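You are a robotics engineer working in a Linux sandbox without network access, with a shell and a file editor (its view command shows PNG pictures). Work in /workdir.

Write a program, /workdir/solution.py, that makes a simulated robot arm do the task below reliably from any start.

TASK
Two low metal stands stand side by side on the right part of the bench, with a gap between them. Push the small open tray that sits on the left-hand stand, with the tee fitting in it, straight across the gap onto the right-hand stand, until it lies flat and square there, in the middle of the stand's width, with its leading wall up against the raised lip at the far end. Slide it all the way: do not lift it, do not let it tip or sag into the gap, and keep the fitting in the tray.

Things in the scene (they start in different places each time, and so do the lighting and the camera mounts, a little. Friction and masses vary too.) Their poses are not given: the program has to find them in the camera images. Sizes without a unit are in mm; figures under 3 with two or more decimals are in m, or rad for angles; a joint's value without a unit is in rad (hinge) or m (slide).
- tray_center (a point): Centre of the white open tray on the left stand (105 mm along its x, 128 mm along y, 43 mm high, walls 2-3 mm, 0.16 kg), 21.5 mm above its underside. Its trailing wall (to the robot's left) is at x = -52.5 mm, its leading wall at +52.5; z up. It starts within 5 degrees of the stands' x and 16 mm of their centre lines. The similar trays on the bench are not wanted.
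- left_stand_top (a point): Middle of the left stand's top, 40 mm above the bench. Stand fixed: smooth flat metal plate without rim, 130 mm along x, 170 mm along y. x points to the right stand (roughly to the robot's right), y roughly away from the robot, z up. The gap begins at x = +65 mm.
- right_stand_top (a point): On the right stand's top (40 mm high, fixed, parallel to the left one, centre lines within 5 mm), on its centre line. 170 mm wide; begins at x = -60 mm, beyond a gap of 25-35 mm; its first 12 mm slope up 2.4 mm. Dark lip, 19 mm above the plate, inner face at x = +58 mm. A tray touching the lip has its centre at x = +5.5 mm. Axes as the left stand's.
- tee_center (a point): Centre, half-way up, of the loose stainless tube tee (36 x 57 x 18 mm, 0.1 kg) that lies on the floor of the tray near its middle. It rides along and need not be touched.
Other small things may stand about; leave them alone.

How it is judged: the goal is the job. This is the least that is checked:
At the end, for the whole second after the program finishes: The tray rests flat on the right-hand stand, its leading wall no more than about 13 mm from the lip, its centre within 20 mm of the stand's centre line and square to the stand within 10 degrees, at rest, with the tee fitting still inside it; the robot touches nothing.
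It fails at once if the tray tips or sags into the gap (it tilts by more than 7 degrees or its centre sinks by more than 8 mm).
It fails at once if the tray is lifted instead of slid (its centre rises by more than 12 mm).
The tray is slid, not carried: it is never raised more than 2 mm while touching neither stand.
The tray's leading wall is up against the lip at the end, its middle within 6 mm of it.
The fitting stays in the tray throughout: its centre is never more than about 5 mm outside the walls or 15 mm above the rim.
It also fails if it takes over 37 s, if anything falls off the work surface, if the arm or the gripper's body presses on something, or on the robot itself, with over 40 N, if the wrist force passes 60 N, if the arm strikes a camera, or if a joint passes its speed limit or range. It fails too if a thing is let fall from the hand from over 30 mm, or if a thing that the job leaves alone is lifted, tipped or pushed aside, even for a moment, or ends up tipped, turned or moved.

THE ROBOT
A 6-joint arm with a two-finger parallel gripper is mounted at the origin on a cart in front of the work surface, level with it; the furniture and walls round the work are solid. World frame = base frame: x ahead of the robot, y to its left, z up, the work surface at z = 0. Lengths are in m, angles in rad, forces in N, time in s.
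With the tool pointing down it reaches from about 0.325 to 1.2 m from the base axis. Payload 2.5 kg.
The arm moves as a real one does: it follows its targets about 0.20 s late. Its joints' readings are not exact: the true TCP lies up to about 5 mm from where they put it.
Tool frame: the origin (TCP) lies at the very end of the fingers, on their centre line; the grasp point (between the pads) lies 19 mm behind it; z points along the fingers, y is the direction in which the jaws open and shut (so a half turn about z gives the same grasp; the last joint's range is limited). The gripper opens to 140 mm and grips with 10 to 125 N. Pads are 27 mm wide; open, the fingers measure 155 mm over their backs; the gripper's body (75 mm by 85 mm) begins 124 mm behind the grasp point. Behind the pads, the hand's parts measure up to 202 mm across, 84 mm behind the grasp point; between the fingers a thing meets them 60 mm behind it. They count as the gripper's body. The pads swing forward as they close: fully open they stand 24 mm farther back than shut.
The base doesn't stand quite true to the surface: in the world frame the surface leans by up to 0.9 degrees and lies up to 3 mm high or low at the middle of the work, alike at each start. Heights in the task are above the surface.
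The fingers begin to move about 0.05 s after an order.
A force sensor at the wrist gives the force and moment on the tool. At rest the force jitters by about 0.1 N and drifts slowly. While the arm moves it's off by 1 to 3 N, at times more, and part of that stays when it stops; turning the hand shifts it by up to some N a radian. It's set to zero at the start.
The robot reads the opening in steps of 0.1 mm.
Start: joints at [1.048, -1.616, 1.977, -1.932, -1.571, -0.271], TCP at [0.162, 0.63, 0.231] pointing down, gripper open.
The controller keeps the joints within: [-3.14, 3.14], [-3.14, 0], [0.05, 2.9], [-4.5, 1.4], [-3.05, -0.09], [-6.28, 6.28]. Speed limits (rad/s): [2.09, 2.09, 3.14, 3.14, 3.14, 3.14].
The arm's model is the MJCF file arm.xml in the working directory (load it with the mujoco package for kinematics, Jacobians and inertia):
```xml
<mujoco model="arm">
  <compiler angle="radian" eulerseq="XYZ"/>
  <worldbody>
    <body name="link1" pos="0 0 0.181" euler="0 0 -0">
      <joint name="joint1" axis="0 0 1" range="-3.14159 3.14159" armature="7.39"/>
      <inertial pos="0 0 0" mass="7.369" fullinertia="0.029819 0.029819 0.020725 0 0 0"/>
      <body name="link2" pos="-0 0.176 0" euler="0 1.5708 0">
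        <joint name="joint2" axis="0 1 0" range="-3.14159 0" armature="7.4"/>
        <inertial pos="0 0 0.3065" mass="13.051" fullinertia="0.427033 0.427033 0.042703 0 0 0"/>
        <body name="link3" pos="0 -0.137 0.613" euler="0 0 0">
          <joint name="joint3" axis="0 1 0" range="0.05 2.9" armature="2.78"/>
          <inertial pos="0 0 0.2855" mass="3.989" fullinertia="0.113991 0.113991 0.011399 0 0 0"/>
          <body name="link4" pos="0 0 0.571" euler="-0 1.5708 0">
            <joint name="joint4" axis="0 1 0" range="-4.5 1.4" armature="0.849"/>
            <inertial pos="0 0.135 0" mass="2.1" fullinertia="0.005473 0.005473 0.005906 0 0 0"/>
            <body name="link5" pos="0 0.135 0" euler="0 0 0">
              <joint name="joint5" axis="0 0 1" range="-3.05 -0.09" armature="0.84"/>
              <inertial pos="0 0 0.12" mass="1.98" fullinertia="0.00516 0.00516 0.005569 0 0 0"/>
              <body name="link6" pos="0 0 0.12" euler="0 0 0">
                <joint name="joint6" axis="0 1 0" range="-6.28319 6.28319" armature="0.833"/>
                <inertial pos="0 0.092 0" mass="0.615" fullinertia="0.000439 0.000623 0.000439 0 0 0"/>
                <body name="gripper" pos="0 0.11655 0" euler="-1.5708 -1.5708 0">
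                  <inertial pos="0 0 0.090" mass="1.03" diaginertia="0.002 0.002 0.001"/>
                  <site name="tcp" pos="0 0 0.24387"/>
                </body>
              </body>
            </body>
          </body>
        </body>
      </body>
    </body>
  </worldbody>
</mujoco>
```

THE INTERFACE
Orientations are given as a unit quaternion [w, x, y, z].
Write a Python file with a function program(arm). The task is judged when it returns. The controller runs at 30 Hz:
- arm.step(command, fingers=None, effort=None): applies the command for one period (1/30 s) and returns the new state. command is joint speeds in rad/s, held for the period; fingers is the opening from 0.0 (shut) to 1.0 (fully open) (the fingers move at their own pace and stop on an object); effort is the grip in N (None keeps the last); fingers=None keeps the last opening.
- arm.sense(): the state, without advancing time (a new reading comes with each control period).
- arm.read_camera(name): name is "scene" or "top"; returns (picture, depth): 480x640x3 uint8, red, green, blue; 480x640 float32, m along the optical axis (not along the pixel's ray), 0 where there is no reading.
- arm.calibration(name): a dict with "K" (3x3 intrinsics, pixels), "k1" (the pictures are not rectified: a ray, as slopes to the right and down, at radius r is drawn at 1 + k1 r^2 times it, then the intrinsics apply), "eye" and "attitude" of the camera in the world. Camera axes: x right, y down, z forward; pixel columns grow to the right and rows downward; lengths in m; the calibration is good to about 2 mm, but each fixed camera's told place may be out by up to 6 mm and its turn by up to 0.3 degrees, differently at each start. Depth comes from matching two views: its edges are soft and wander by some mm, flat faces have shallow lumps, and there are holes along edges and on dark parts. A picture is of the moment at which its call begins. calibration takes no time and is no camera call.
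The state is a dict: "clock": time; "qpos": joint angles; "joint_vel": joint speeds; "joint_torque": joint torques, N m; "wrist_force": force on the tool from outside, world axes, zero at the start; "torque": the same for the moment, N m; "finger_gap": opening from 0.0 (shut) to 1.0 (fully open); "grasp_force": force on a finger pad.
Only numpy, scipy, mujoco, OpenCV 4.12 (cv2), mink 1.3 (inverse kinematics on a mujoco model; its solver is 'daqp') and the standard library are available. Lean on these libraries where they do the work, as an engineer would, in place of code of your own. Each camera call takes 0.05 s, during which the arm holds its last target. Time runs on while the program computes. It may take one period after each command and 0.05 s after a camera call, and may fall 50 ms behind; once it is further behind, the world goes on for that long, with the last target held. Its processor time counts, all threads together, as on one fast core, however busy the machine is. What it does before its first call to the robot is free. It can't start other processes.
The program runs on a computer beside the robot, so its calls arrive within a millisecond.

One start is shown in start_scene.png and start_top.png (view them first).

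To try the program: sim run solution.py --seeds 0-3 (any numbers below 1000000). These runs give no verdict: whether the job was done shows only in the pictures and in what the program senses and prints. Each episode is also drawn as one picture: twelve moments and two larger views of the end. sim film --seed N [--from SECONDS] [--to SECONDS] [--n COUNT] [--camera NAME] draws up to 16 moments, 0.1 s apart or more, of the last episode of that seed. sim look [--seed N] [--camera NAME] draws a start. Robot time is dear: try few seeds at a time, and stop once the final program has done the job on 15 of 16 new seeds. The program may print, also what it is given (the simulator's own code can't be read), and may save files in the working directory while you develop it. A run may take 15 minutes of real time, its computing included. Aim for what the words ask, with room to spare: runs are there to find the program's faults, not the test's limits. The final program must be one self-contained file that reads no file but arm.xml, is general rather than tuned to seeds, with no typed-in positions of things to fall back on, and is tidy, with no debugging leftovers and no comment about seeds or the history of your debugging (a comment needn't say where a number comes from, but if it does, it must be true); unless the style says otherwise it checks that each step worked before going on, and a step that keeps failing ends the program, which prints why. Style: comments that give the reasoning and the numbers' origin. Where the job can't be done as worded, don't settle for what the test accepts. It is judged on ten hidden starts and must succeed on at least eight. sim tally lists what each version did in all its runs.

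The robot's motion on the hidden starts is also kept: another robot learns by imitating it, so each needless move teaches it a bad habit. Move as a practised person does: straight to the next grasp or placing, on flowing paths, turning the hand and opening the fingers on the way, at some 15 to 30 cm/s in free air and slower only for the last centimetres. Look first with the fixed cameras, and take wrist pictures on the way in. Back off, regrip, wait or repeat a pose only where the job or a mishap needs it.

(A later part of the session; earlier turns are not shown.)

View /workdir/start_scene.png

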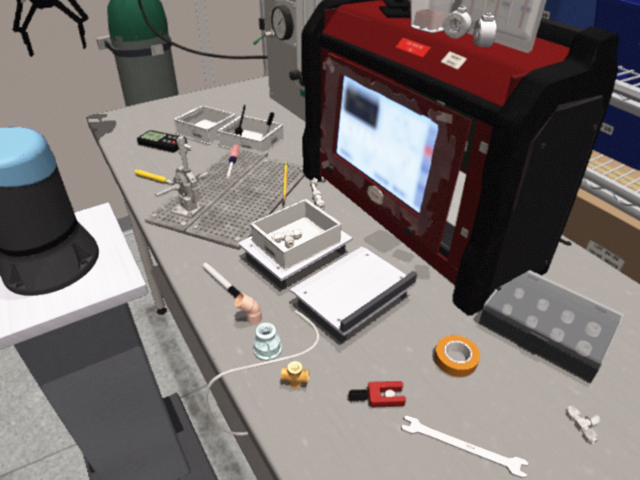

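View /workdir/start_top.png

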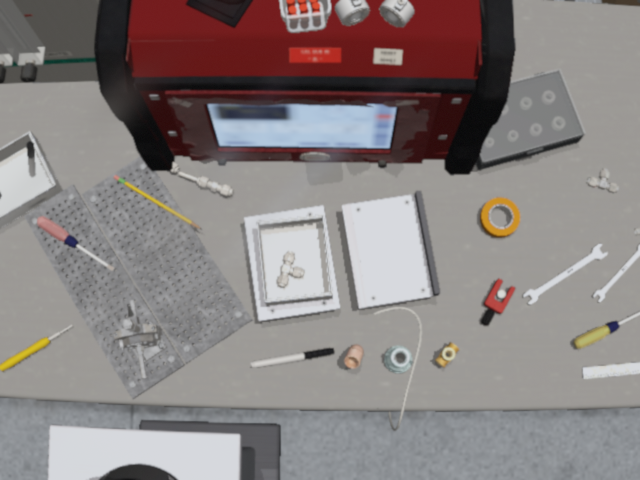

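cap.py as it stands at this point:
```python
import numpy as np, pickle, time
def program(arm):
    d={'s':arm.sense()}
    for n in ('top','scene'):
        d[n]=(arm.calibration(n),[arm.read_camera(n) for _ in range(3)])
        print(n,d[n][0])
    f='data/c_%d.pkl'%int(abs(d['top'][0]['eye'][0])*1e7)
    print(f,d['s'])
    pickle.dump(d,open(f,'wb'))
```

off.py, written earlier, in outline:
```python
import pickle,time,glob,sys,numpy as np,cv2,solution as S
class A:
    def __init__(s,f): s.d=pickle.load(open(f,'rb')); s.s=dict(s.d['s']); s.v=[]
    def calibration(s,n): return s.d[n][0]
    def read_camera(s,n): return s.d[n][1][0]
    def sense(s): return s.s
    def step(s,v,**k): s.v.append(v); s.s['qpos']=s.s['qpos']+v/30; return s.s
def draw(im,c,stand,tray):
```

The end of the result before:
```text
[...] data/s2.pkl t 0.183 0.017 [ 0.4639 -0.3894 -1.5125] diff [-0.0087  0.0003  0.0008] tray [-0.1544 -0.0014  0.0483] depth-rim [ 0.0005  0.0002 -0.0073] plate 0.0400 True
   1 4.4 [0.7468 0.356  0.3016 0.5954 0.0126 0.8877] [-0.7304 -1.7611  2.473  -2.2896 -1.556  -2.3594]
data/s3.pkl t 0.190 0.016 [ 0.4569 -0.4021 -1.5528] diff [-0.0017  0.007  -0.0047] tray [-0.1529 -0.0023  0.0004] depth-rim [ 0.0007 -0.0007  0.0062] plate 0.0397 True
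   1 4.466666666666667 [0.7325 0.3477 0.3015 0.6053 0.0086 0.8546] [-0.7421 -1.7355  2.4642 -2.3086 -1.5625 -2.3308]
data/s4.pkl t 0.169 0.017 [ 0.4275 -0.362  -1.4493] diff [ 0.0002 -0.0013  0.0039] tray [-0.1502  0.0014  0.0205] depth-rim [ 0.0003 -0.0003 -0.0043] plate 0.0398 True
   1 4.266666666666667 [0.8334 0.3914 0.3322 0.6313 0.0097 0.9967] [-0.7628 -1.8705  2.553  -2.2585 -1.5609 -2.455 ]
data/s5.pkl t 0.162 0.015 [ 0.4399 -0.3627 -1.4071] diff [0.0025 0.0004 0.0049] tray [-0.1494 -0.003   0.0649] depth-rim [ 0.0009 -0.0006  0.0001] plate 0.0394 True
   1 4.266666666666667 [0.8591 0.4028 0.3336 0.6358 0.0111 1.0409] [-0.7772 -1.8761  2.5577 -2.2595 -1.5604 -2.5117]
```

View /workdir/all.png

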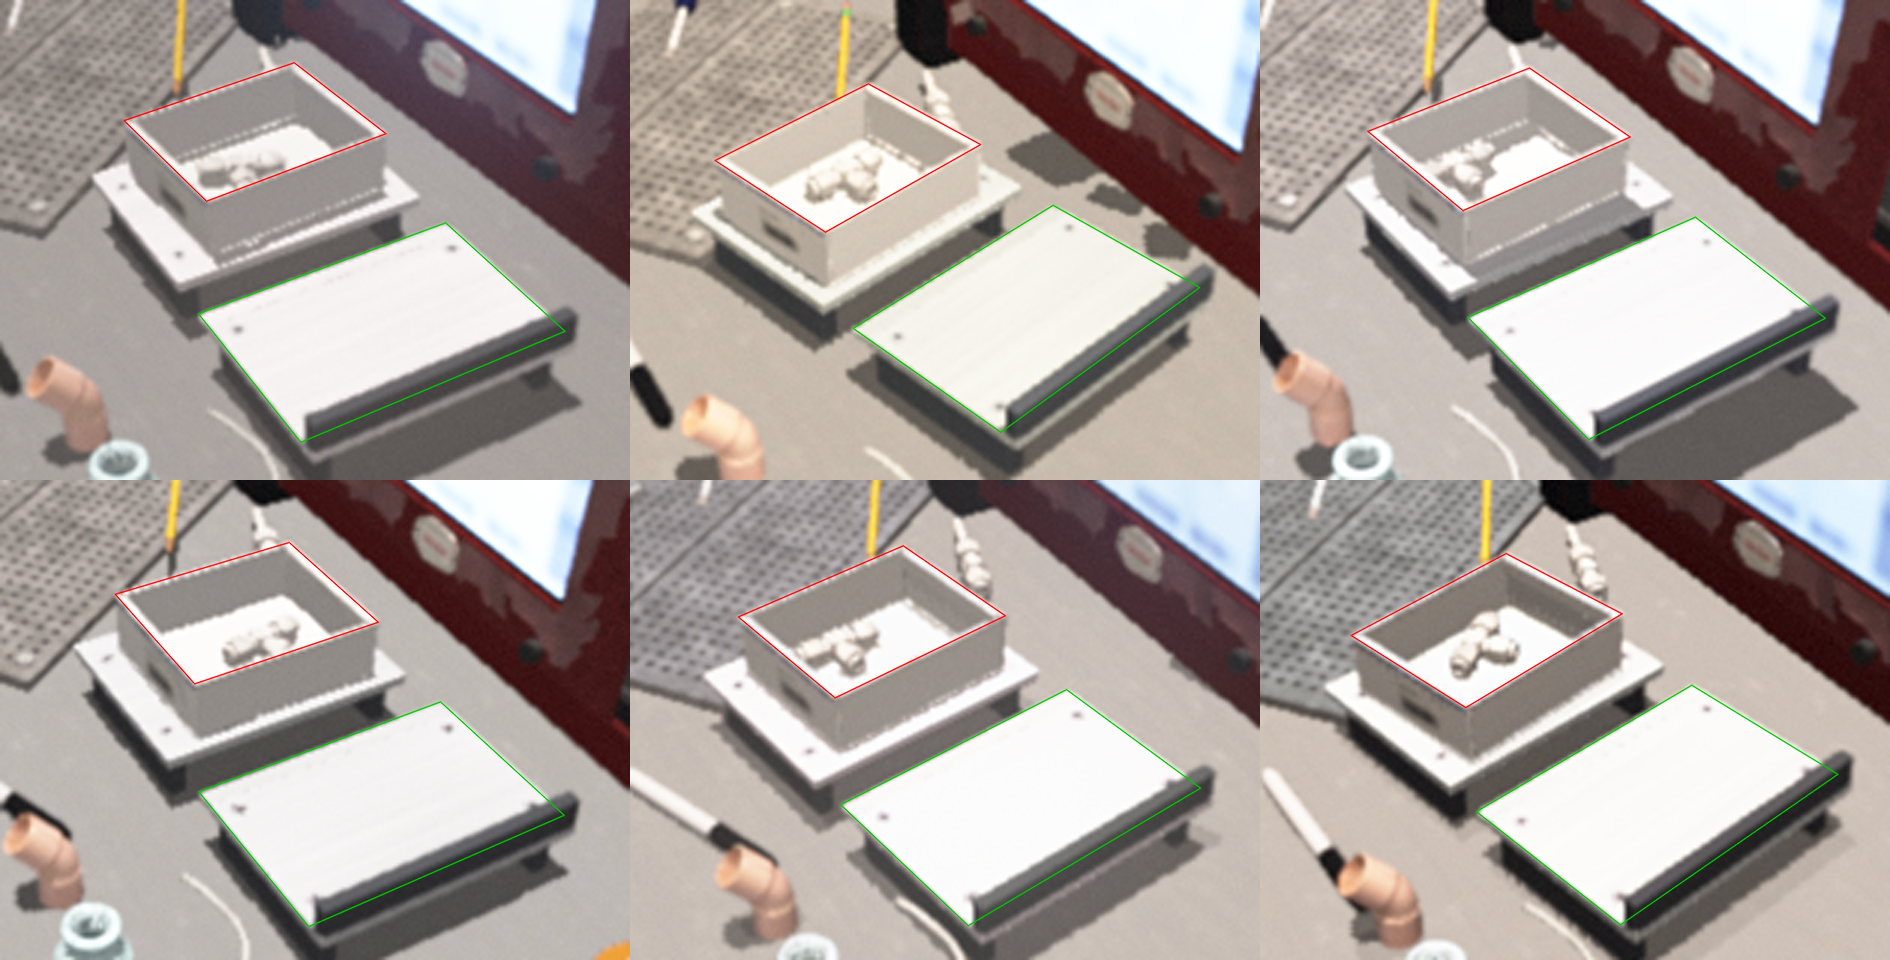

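```bash
cd /workdir; mkdir -p logs; cat > wrap.txt <<'E'

_program=program
def program(arm):
    import pickle
    L=[];G={};pics=[]
    st=Hand.step
    def step(s,p):
        st(s,p); L.append(np.r_[s.state['clock'],p,s.actual(),s.force(),s.state['finger_gap']])
    Hand.step=step
    bi=Bench.__init__
    def init(s,a):
        bi(s,a);G['b']=s;print('stand',s.stand.round(4),'tray',s.tray.round(4))
    Bench.__init__=init
    se=Bench.see_tray
    def see(s,g):
        r=se(s,g);print('guess',np.round(g,4),'seen',r.round(4));return r
    Bench.see_tray=see
    class P:
        def __getattr__(s,n): return getattr(arm,n)
        def read_camera(s,n):
            r=arm.read_camera(n);pics.append(r);return r
    _program(P())
    Hand.step=st;Bench.__init__=bi;Bench.see_tray=se
    b=G['b'];L=np.array(L)
    L[:,1:3]=to_local(b.stand,L[:,1:3]);L[:,4:6]=to_local(b.stand,L[:,4:6]);L[:,7:10]=b.axes().inv().apply(L[:,7:10])
    f='logs/%d.pkl'%int(b.stand[0]*1e6);print(f,'maxF',abs(L[:,7:10]).max(0).round(1),'max x tgt/act',L[:,[1,4]].max(0).round(4))
    pickle.dump(dict(L=L,pics=pics,top=arm.read_camera('top'),cal={n:arm.calibration(n) for n in('top','scene')}),open(f,'wb'))
E
cat solution.py wrap.txt > dbg.py; sim run dbg.py --seeds 0-1; ls pics
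```

```text
seed 0: ran (11.05 s, 0.07 s of it while the program computed)
  peaks (forces smoothed over 0.04 s; joint_speed as a share of its limit): {'wrist_N': 19.7, 'joint_speed': 0.33}
  printed:
    stand [ 0.448  -0.3908 -1.619 ] tray [-0.1568  0.0039  0.0579]
    guess [-0.0409  0.0004  0.    ] seen [-0.04   -0.0004 -0.02  ]
    guess [0.0055 0.     0.    ] seen [ 0.0045 -0.0009 -0.0073]
    Done: the tray is seen 1.0 mm from the lip, -0.9 mm off the centre line and -0.4 degrees off square.
    logs/448041.pkl maxF [15.7  4.7 14.1] max x tgt/act [-0.06   -0.0616]
seed 1: ran (10.9 s, 0.15 s of it while the program computed)
  peaks (forces smoothed over 0.04 s; joint_speed as a share of its limit): {'wrist_N': 21.54, 'joint_speed': 0.4}
  printed:
    stand [ 0.4676 -0.3428 -1.3441] tray [-0.1487 -0.0091  0.0071]
    guess [-0.0423 -0.0032  0.    ] seen [-0.0482 -0.0036 -0.0082]
    guess [0.0055 0.     0.    ] seen [ 0.0049 -0.     -0.0056]
    Done: the tray is seen 0.6 mm from the lip, -0.0 mm off the centre line and -0.3 degrees off square.
    logs/467556.pkl maxF [17.2  3.5 15.9] max x tgt/act [-0.0533 -0.0549]
seed 0 drawn, picture: /workdir/pics/film_8_0.png
seed 1 drawn, picture: /workdir/pics/film_8_1.png
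2 run
film_8_0.png
film_8_1.png
```

```bash
cd /workdir; python -c "
import pickle,numpy as np
np.set_printoptions(precision=1,suppress=True,linewidth=150,threshold=99999)
L=pickle.load(open('logs/448041.pkl','rb'))['L'];L[:,1:7]*=1000;L[:,0]*=100;L[:,10]*=140
k=L[:,7].argmin();print(L[:120:8]);print(L[120:k-10:3]);print(L[k-10:k+14]);print(L[k+14::5])"
```

View /workdir/pics/film_8_0.png

```text
[[   20.  -1003.7  -333.8   231.2 -1005.4  -334.9   231.3     0.1    -0.3    -0.3   140. ]
 [   46.7  -990.2  -325.    231.2  -999.5  -331.    231.2    -0.2    -0.3    -0.3    80.2]
 [   73.3  -952.1  -300.3   231.3  -979.3  -317.7   231.3     0.     -1.7    -0.2    70. ]
 [  100.   -892.4  -263.2   231.5  -934.8  -288.9   231.7    -0.9    -0.1    -1.1    70. ]
 [  126.7  -828.5  -225.5   231.6  -874.1  -251.4   231.9    -0.6    -0.9    -0.3    70. ]
 [  153.3  -763.7  -189.4   231.7  -810.1  -214.1   232.     -1.3    -1.4    -0.8    70. ]
 [  180.   -697.9  -155.    231.7  -745.   -178.5   232.1    -1.1    -1.5    -0.5    70. ]
 [  206.7  -631.1  -122.6   231.5  -679.   -144.7   231.9     0.7     0.1    -0.6    70. ]
 [  233.3  -563.4   -92.4   231.   -612.1  -112.9   231.5    -2.5     0.      0.3    70. ]
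 [  260.   -494.6   -64.7   229.8  -544.1   -83.4   230.8     1.1    -1.1    -0.2    70. ]
 [  286.7  -424.7   -40.    227.2  -475.1   -56.6   229.2     0.8    -0.3     0.5    70. ]
 [  313.3  -353.8   -19.    220.8  -404.9   -32.9   225.7    -0.5    -0.9     0.     70. ]
 [  340.   -291.8    -5.    204.3  -335.    -13.6   216.7     1.3    -1.2     1.3    70. ]
 [  366.7  -260.5    -0.2   174.8  -282.8    -3.1   196.4     0.7    -0.9    -0.1    70. ]
 [  393.3  -249.1     0.8   120.7  -256.8     0.7   160.2    -0.4    -1.5    -0.6    70. ]]
[[ 420.  -248.2    0.8   72.8 -248.9    1.3  105.3    1.1    0.6    0.8   70. ]
 [ 430.  -247.9    0.8   62.1 -248.4    1.2   87.8    0.4   -0.2    0.2   70. ]
 [ 440.  -244.9    0.8   55.5 -248.     1.    73.8   -0.8   -1.7   -0.3   70. ]
 [ 450.  -239.1    0.8   51.9 -246.6    0.9   63.6   -0.6   -0.5   -1.    70. ]
 [ 460.  -233.2    0.8   51.1 -243.     0.8   57.    -1.    -0.1   -0.5   70. ]
 [ 470.  -229.2    0.8   51.1 -238.1    0.8   53.5    0.4   -0.9    0.    70. ]
 [ 480.  -225.2    0.8   51.1 -233.3    0.8   52.     0.1   -0.8   -0.6   70. ]
 [ 490.  -221.2    0.8   51.1 -229.1    0.8   51.4    0.1   -0.2    0.1   70. ]
 [ 500.  -217.2    0.8   51.  -224.9    1.    51.3   -0.4   -0.1    0.6   70. ]
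 [ 510.  -213.2    0.8   51.  -220.9    1.    51.2   -0.8   -1.2   -0.3   70. ]
 [ 520.  -209.2    0.8   51.  -216.8    0.9   51.1    0.    -0.5   -0.1   70. ]
 [ 530.  -205.2    0.8   51.  -212.8    0.9   51.1   -0.6    0.2    0.1   70. ]
 [ 540.  -200.9    0.8   50.9 -208.9    0.9   51.    -1.5   -1.1   -0.2   70. ]
 [ 550.  -195.5    0.8   50.9 -204.7    0.9   51.    -0.5   -1.2    0.6   70. ]
 [ 560.  -189.2    0.7   50.9 -200.     0.9   51.    -1.    -0.9    1.    70. ]
 [ 570.  -182.2    0.7   50.8 -194.5    0.9   50.9   -0.8   -0.7    1.1   70. ]
 [ 580.  -175.2    0.7   50.8 -188.1    0.9   50.9   -0.9   -0.1    0.9   70. ]
 [ 590.  -168.2    0.6   50.7 -181.4    0.8   50.8    0.3   -0.5    1.5   70. ]
 [ 600.  -161.2    0.6   50.7 -174.5    0.8   50.8   -1.6    0.4    1.4   70. ]
 [ 610.  -154.2    0.5   50.6 -167.6    0.7   50.8   -1.6   -0.3    1.2   70. ]
 [ 620.  -147.2    0.5   50.6 -160.6    0.7   50.8   -0.8   -0.7    1.1   70. ]
 [ 630.  -140.2    0.5   50.5 -153.6    0.7   50.7    0.1   -1.5    0.8   70. ]
 [ 640.  -133.2    0.4   50.5 -146.5    0.6   50.7   -0.8   -0.9    0.    70. ]
 [ 650.  -126.2    0.4   50.4 -139.6    0.6   50.6   -0.6   -1.7    0.2   70. ]
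 [ 660.  -119.2    0.3   50.4 -132.6    0.5   50.5   -0.3   -1.     0.5   70. ]
 [ 670.  -112.2    0.3   50.4 -125.6    0.4   50.5   -0.9    0.7    1.3   70. ]
 [ 680.  -105.2    0.2   50.3 -118.6    0.5   50.5   -0.5   -0.9    0.5   70. ]
 [ 690.   -98.2    0.2   50.3 -111.6    0.4   50.4   -0.7   -1.2    2.2   70. ]
 [ 705.   -91.3    0.1   50.2 -101.2    0.4   50.4    0.4   -0.5    1.1   70. ]
 [ 715.   -84.9    0.    50.2  -95.7    0.3   50.3   -1.6   -0.3    1.5   70. ]
 [ 725.   -79.4   -0.    50.1  -90.2    0.2   50.3   -1.2   -0.9   -0.1   70. ]
 [ 735.   -74.7   -0.1   50.1  -84.5    0.1   50.2   -0.9    0.1    1.4   70. ]
 [ 745.   -70.9   -0.2   50.1  -79.3    0.    50.2   -1.4   -0.7    0.6   70. ]
 [ 755.   -67.8   -0.2   50.1  -74.8   -0.    50.2   -1.1   -0.1    0.6   70. ]
 [ 765.   -65.6   -0.3   50.1  -71.    -0.1   50.1   -0.4   -1.     0.5   70. ]
 [ 775.   -64.3   -0.3   50.   -68.1   -0.2   50.1   -1.    -1.1    0.7   70. ]
 [ 785.   -63.5   -0.3   50.   -66.    -0.2   50.1   -0.8   -0.3    0.8   70. ]
 [ 795.   -62.7   -0.3   50.   -64.6   -0.2   50.1   -1.    -0.6    0.8   70. ]]
[[805.  -61.9  -0.3  50.  -63.6  -0.2  50.1  -1.3  -0.5   0.4  70. ]
 [808.3 -61.6  -0.3  50.  -63.3  -0.2  50.1  -1.1  -0.3   0.7  70. ]
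 [811.7 -61.4  -0.3  50.  -63.   -0.2  50.1  -1.1  -0.7   0.9  70. ]
 [815.  -61.1  -0.3  50.  -62.7  -0.3  50.1  -0.9  -0.8   0.8  70. ]
 [818.3 -60.8  -0.3  50.  -62.4  -0.2  50.1  -1.   -0.6   0.8  70. ]
 [821.7 -60.6  -0.3  50.  -62.2  -0.2  50.   -1.   -0.9   1.   70. ]
 [825.  -60.3  -0.3  50.  -61.9  -0.2  50.   -4.2  -1.3   3.2  70. ]
 [828.3 -60.   -0.3  50.  -61.8  -0.3  50.   -7.8  -2.    5.9  70. ]
 [831.7 -60.3  -0.3  50.  -61.7  -0.3  49.9 -10.9  -2.9   9.   70. ]
 [835.  -60.9  -0.3  50.  -61.7  -0.2  49.9 -13.6  -4.1  12.6  70. ]
 [838.3 -62.   -0.3  50.  -61.6  -0.3  50.  -15.7  -4.7  14.1  70. ]
 [841.7 -63.4  -0.3  50.1 -61.6  -0.3  49.9 -15.   -4.5  13.7  70. ]
 [845.  -65.3  -0.3  50.1 -61.8  -0.2  49.9 -11.2  -3.6  10.3  70. ]
 [848.3 -67.7  -0.3  50.3 -62.   -0.2  49.9  -4.5  -2.2   4.7  70. ]
 [851.7 -70.1  -0.3  50.8 -62.3  -0.3  50.    0.3  -1.   -0.   70. ]
 [855.  -72.1  -0.3  51.6 -63.   -0.2  50.2   0.6  -0.6  -0.2  70. ]
 [858.3 -73.6  -0.3  52.6 -64.2  -0.2  50.2   0.1  -0.6  -0.7  70. ]
 [861.7 -74.9  -0.3  54.  -65.7  -0.3  50.5   1.2  -0.5  -0.7  70. ]
 [865.  -76.1  -0.3  55.9 -67.4  -0.3  50.8   1.5  -0.6  -1.   70. ]
 [868.3 -77.   -0.3  58.4 -69.   -0.3  51.3   0.4  -0.5  -1.   70. ]
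 [871.7 -77.8  -0.3  61.3 -70.6  -0.3  52.1   0.1  -0.4   0.5  70. ]
 [875.  -78.4  -0.3  64.8 -72.1  -0.3  53.2  -0.5   0.2  -0.4  70. ]
 [878.3 -78.9  -0.3  68.7 -73.4  -0.3  54.7  -0.5   0.8  -0.8  70. ]
 [881.7 -79.2  -0.3  73.  -74.5  -0.3  56.5  -0.6  -0.8  -1.7  70. ]]
[[885.  -79.5  -0.3  77.7 -75.6  -0.3  58.8  -0.7  -1.4  -1.6  70. ]
 [901.7 -80.   -0.3 104.5 -78.7  -0.3  76.5  -0.1  -0.8   0.2  70. ]
 [918.3 -80.   -0.3 122.5 -79.5  -0.1 100.2   0.4  -0.5   0.3  70. ]
 [935.  -80.   -0.3 129.6 -79.7   0.  118.6  -0.1  -0.    0.2  70. ]
 [951.7 -80.   -0.3 130.1 -79.9  -0.1 127.4  -0.1  -0.9  -0.   70. ]]
```

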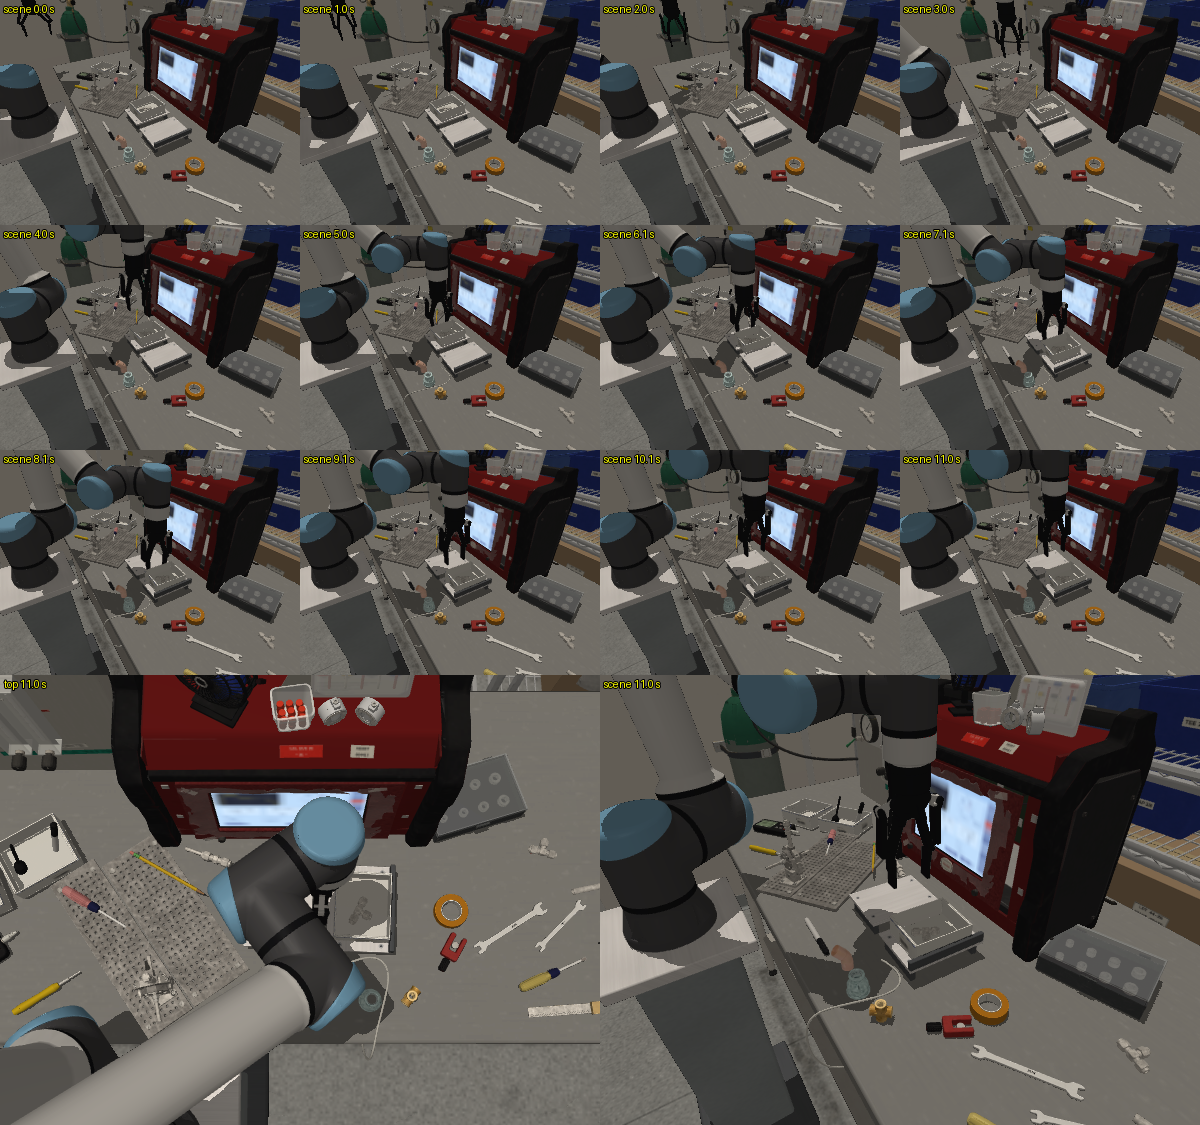

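```bash
cd /workdir; cat > cap.py <<'E'
import pickle
def program(arm):
    d={'s':arm.sense()}
    for n in ('top','scene'): d[n]=(arm.calibration(n),[arm.read_camera(n)])
    f='data/sx_%d.pkl'%int(abs(d['top'][0]['eye'][0])*1e7); print(f); pickle.dump(d,open(f,'wb'))
E
sim run cap.py --seeds 6-25 | awk '/^seed .*ran/{s=$2+0} /data\/sx/{print "mv",$1,"data/s" s ".pkl"}' | sh
cat > off2.py <<'E'
from off import *
for i in range(26):
    a=A(f'data/s{i}.pkl'); h=S.Hand(a)
    try:
        b=S.Bench(a); p=b.tcp_at(S.pushing_point(b.tray)-[.025,0])
        o=b.obstacles; front=np.percentile(o[(o[:,0]>.5)&(abs(o[:,1]+.25)<.15),0],.5)
        ic=S.is_clear; n=[]; S.is_clear=lambda *x:(n.append(1),ic(*x))[1]
        l=S.to_local(S.compose(b.by_scene,b.tray),b.scene.cloud[:,:2]);ab=b.scene.heights()-.04;k=(abs(l)<S.TRAY_HALF-.012).all(1)&(ab>.01)&(ab<.025)
        print(i,b.stand,2*(b.by_scene-b.stand),b.tray,'entry',p[:2],'room %.3f'%(front-max(p[0],b.tcp_at([-.06,0])[0])),'tee',k.sum(),l[k].mean(0).round(3),end=' ')
        try:S.approach(h,b)
        finally:S.is_clear=ic
        print(len(n))
    except S.Failure as e: print(i,e)
E
python off2.py
cat > w2.txt <<'E'

_program=program
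def program(arm):
    import pickle
    G={};pics=[];st=Hand.step;pu=push;n=[0]
    def step(s,p):
        st(s,p);n[0]+=1
        if 'b' in G and n[0]%3==0: pics.append((arm.read_camera('scene'),to_local(G['b'].stand,s.actual()[:2])))
    def p2(h,b): G['b']=b;pu(h,b)
    Hand.step=step;globals()['push']=p2
    _program(arm);pickle.dump(pics,open('logs/tilt.pkl','wb'))
E
cat solution.py w2.txt > dbg2.py; sim run dbg2.py --seeds 2
cat > tilt.py <<'E'
from off import *
a=A(f'data/s{sys.argv[1]}.pkl');b=S.Bench(a);ims=[]
for fr,now in pickle.load(open('logs/tilt.pkl','rb'))[:42]:
    a.d['scene'][1][0]=fr;t=b.see_tray(b.tray);c=b.scene
    P,N=S.outline((S.TRAY_HALF-.00125)*[(1,1),(-1,1),(-1,-1),(1,-1),(1,1)]);Q=np.vstack([P,P-.003*N,P+.003*N])
    def f(p):
        g=c.brightness(S.to_world(p[:3],Q),.083+p[3]+Q@p[4:]).reshape(3,-1);return -np.mean(2*g[0]-g[1]-g[2])
    p=np.r_[S.compose(b.by_scene,t),0,0,0]
    r=S.minimize(f,p,method='Nelder-Mead',options=dict(initial_simplex=p+np.vstack([np.zeros(6),np.diag([.001,.001,.01,.001,.02,.02])]))).x
    print(now,t,'dz %.1f'%(r[3]*1e3),np.degrees(r[4:]).round(1));ims.append(draw(fr[0],c,b.by_scene,t))
ims=ims[8:35:3];cv2.imwrite('all.png',np.vstack([np.hstack(ims[i:i+3]) for i in(0,3,6)]))
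E
python tilt.py 2
```

View /workdir/all.png

```text
0 [ 0.448  -0.3908 -1.6189] [-0.0055 -0.0032 -0.0034] [-0.1569  0.0039  0.0562] entry [ 0.4609 -0.1433] room 0.115 tee 57 [-0.003 -0.012] 1
1 [ 0.4675 -0.3429 -1.3443] [ 0.0072 -0.0085 -0.005 ] [-0.1487 -0.0091  0.0084] entry [ 0.4044 -0.1114] room 0.114 tee 83 [-0.009  0.007] 1
2 [ 0.4639 -0.3894 -1.5125] [-0.0087  0.0003  0.0008] [-0.1544 -0.0014  0.0483] entry [ 0.4457 -0.1447] room 0.116 tee 72 [-0.009 -0.011] 1
3 [ 0.4569 -0.4021 -1.5528] [-0.0017  0.007  -0.0047] [-0.1529 -0.0023  0.0004] entry [ 0.4501 -0.1583] room 0.117 tee 62 [0.003 0.014] 1
4 [ 0.4275 -0.362  -1.4493] [ 0.0002 -0.0013  0.0039] [-0.1502  0.0014  0.0205] entry [ 0.3986 -0.1226] room 0.148 tee 67 [-0.015 -0.01 ] 1
5 [ 0.4399 -0.3627 -1.4071] [0.0025 0.0004 0.0049] [-0.1494 -0.003   0.0649] entry [ 0.3944 -0.1267] room 0.141 tee 77 [-0.011  0.005] 1
6 [ 0.4349 -0.3948 -1.5892] [ 0.0001  0.0018 -0.0032] [-0.1533 -0.0092  0.0541] entry [ 0.4274 -0.1504] room 0.136 tee 75 [-0.017  0.01 ] 1
7 [ 0.4839 -0.3968 -1.373 ] [-0.0053 -0.0027 -0.0078] [-0.1579 -0.0027  0.0583] entry [ 0.4293 -0.1539] room 0.101 tee 67 [-0.007  0.002] 1
8 [ 0.4511 -0.3543 -1.4159] [ 0.0033  0.0012 -0.0041] [-0.1622  0.0006 -0.0344] entry [ 0.4144 -0.1039] room 0.131 tee 77 [-0.012 -0.009] 1
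9 [ 0.5002 -0.3548 -1.3299] [-0.0121 -0.0021  0.0065] [-0.1408 -0.0022 -0.0269] entry [ 0.4442 -0.1299] room 0.094 tee 73 [-0.004  0.002] 1
10 [ 0.4279 -0.3749 -1.6122] [ 0.002  -0.0003 -0.0093] [-0.1465 -0.0022 -0.01  ] entry [ 0.436  -0.1375] room 0.135 tee 77 [-0.01  -0.016] 1
11 [ 0.4605 -0.4066 -1.3992] [ 0.003  -0.0013  0.0018] [-0.161   0.005  -0.0674] entry [ 0.426 -0.157] room 0.114 tee 86 [-0.001 -0.008] 1
12 [ 0.4307 -0.4005 -1.6727] [-0.001  -0.0075  0.0004] [-0.1542  0.0052  0.0404] entry [ 0.4587 -0.1569] room 0.115 tee 78 [-0.002 -0.002] 1
13 [ 0.4034 -0.3593 -1.7187] [-0.0084 -0.0053 -0.002 ] [-0.1454  0.0012  0.0669] entry [ 0.4359 -0.1253] room 0.140 tee 66 [-0.009  0.007] 1
14 [ 0.4786 -0.3809 -1.3792] [-0.0016 -0.0039 -0.0031] [-0.1535  0.0017 -0.0708] entry [ 0.4373 -0.14  ] room 0.104 tee 70 [-0.003  0.001] 1
15 [ 0.4146 -0.3591 -1.7351] [-0.0006 -0.0092 -0.0121] [-0.1525  0.0119  0.0554] entry [ 0.4634 -0.1204] room 0.108 tee 53 [-0.005  0.007] 15 there is no clear way to the tray
16 [ 0.4345 -0.3726 -1.7309] [ 0.0077  0.0084 -0.0135] [-0.1461 -0.005   0.0873] entry [ 0.4628 -0.1373] room 0.105 tee 64 [-0.003 -0.003] 16 there is no clear way to the tray
17 [ 0.4112 -0.3733 -1.5612] [ 0.0061  0.0007 -0.0008] [-0.1433  0.0051 -0.0088] entry [ 0.4146 -0.139 ] room 0.153 tee 71 [-0.011 -0.015] 1
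18 [ 0.3932 -0.3593 -1.7465] [-0.0002 -0.0085 -0.0042] [-0.1524 -0.005  -0.0796] entry [ 0.4349 -0.1197] room 0.140 tee 68 [-0.011  0.007] 1
19 [ 0.4086 -0.3446 -1.725 ] [-0.0082 -0.0041 -0.0054] [-0.1542  0.0055 -0.0111] entry [ 0.4523 -0.1032] room 0.121 tee 66 [-0.008  0.003] 1
20 [ 0.4303 -0.3887 -1.5912] [ 0.      0.0005 -0.0046] [-0.1445  0.0027 -0.0012] entry [ 0.4379 -0.1533] room 0.131 tee 66 [-0.01   0.005] 1
21 [ 0.4335 -0.3694 -1.7135] [-0.0035 -0.0053 -0.0029] [-0.1459 -0.0021  0.0304] entry [ 0.4635 -0.1344] room 0.113 tee 58 [ 0.003 -0.014] 21 there is no clear way to the tray
22 [ 0.4446 -0.3969 -1.4737] [-0.0029  0.0024 -0.0029] [-0.1586 -0.0036 -0.0699] entry [ 0.4204 -0.1486] room 0.131 tee 84 [-0.003 -0.009] 1
23 [ 0.4333 -0.3594 -1.6029] [-0.0037  0.0016  0.0014] [-0.1646  0.0028  0.0008] entry [ 0.4442 -0.104 ] room 0.129 tee 65 [-0.003 -0.008] 1
24 [ 0.4277 -0.3811 -1.5355] [-0.0001 -0.0071 -0.0078] [-0.1473  0.0051 -0.0144] entry [ 0.4251 -0.1428] room 0.143 tee 53 [ 0.002 -0.017] 1
25 [ 0.4561 -0.3782 -1.3617] [-0.0003 -0.0057 -0.0116] [-0.1585 -0.0075  0.0513] entry [ 0.3943 -0.1363] room 0.125 tee 58 [ 0.001 -0.008] 1
seed 2: stopped at 12.22 s: the program stopped with an error, or used up its computing time (12.22 s, 0.08 s of it while the program computed)
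  peaks (forces smoothed over 0.04 s; joint_speed as a share of its limit): {'wrist_N': 16.06, 'joint_speed': 0.35}
  printed:
    Traceback (most recent call last):
      File "/workdir/dbg2.py", line 445, in program
        _program(arm);pickle.dump(pics,open('logs/tilt.pkl','wb'))
                      ~~~~~~~~~~~^^^^^^^^^^^^^^^^^^^^^^^^^^^^^^^^^
    OSError: [Errno 27] File too large
    Done: the tray is seen 1.1 mm from the lip, -0.6 mm off the centre line and -1.2 degrees off square.
seed 2 drawn, picture: /workdir/pics/film_29_2.png
1 run
Traceback (most recent call last):
  File "/workdir/tilt.py", line 3, in <module>
    for fr,now in pickle.load(open('logs/tilt.pkl','rb'))[:42]:
                  ~~~~~~~~~~~^^^^^^^^^^^^^^^^^^^^^^^^^^^^
_pickle.UnpicklingError: pickle data was truncated
```

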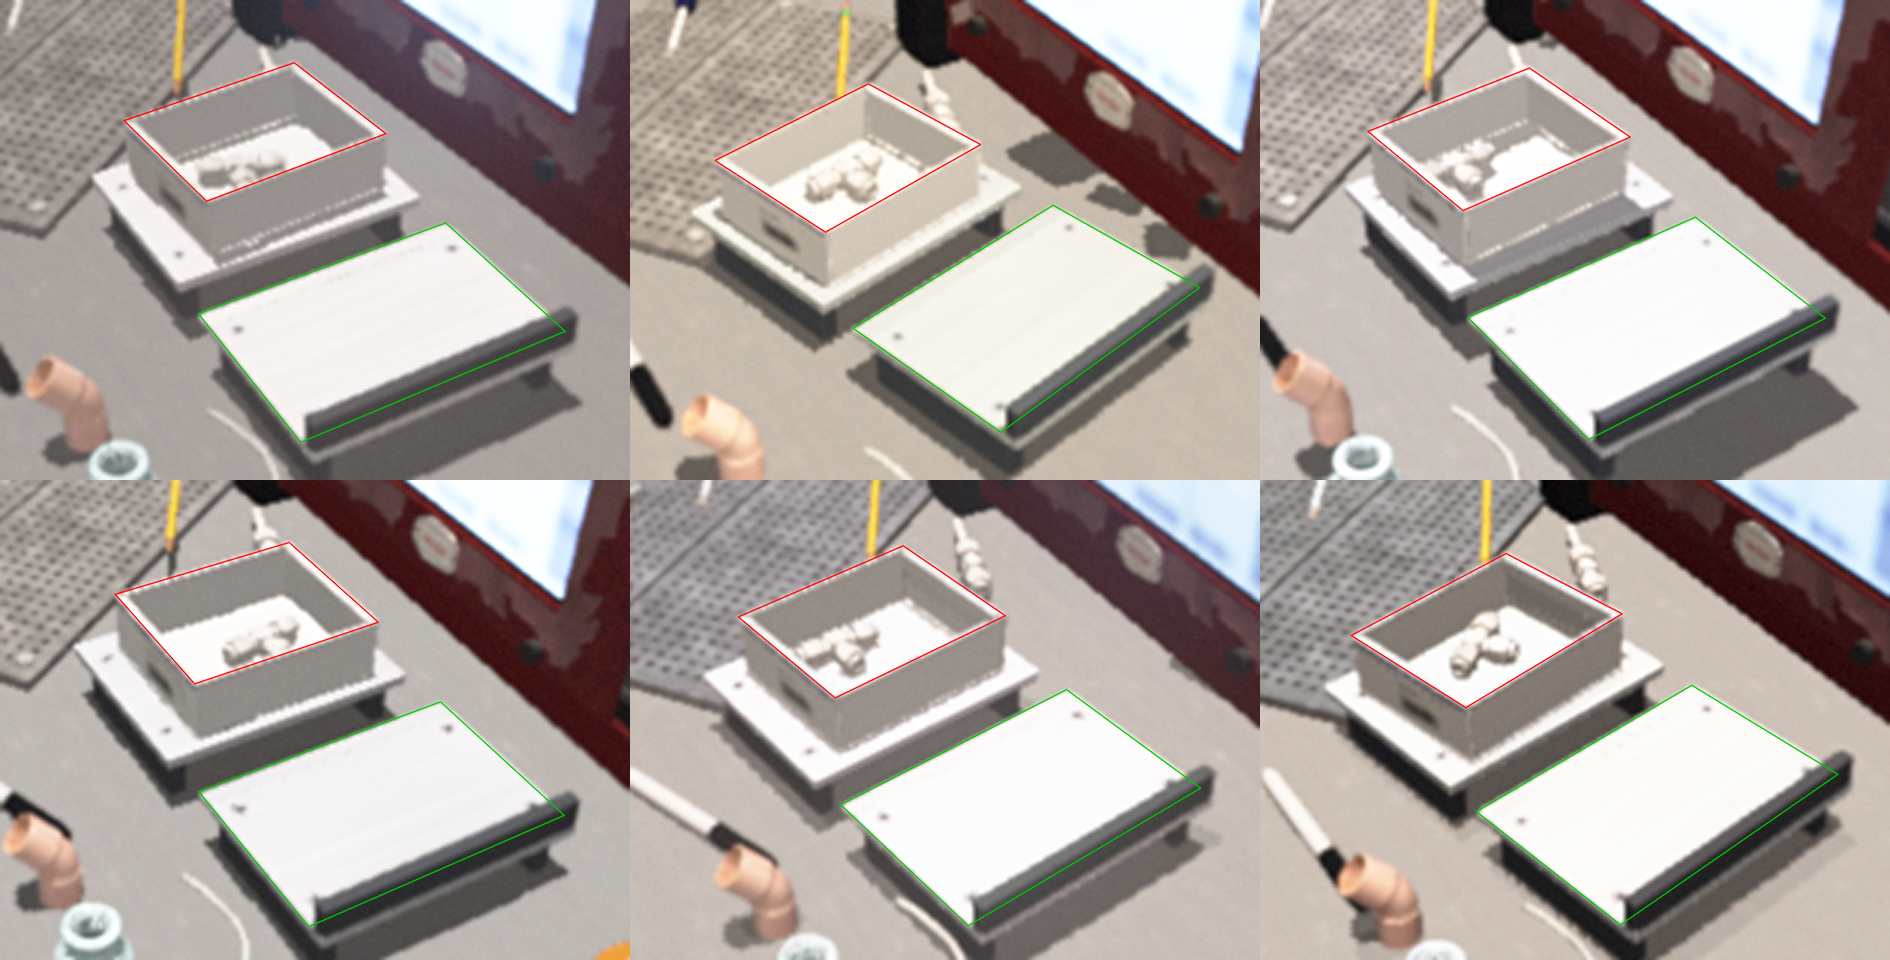

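```bash
cd /workdir; cat > hw.py <<'E'
from off import *
a=A('data/s0.pkl');b=S.Bench(a);d=pickle.load(open('logs/448041.pkl','rb'));out=[]
for fr,x,h0 in((d['pics'][-1],-.08,.1265),(d['pics'][-2],-.106,.0465)):
    a.d['scene'][1][0]=fr;c=b.scene;c.look()
    hh,yy=np.mgrid[.3:-.03:-.0004,-.13:.13:.0004]
    g=c.brightness(S.to_world(b.by_scene,np.c_[np.full(yy.size,x),yy.ravel()]),hh.ravel()+h0).reshape(yy.shape)
    g=cv2.cvtColor((255*(g/255)**.5).astype('u1'),8)
    for y in(-.07,-.035,.035,.07): g[:,int((y+.13)/.0004)]=(0,255,0)
    g[750]=(0,0,255);out.append(g)
cv2.imwrite('all.png',np.hstack(out))
E
python hw.py
```

View /workdir/all.png

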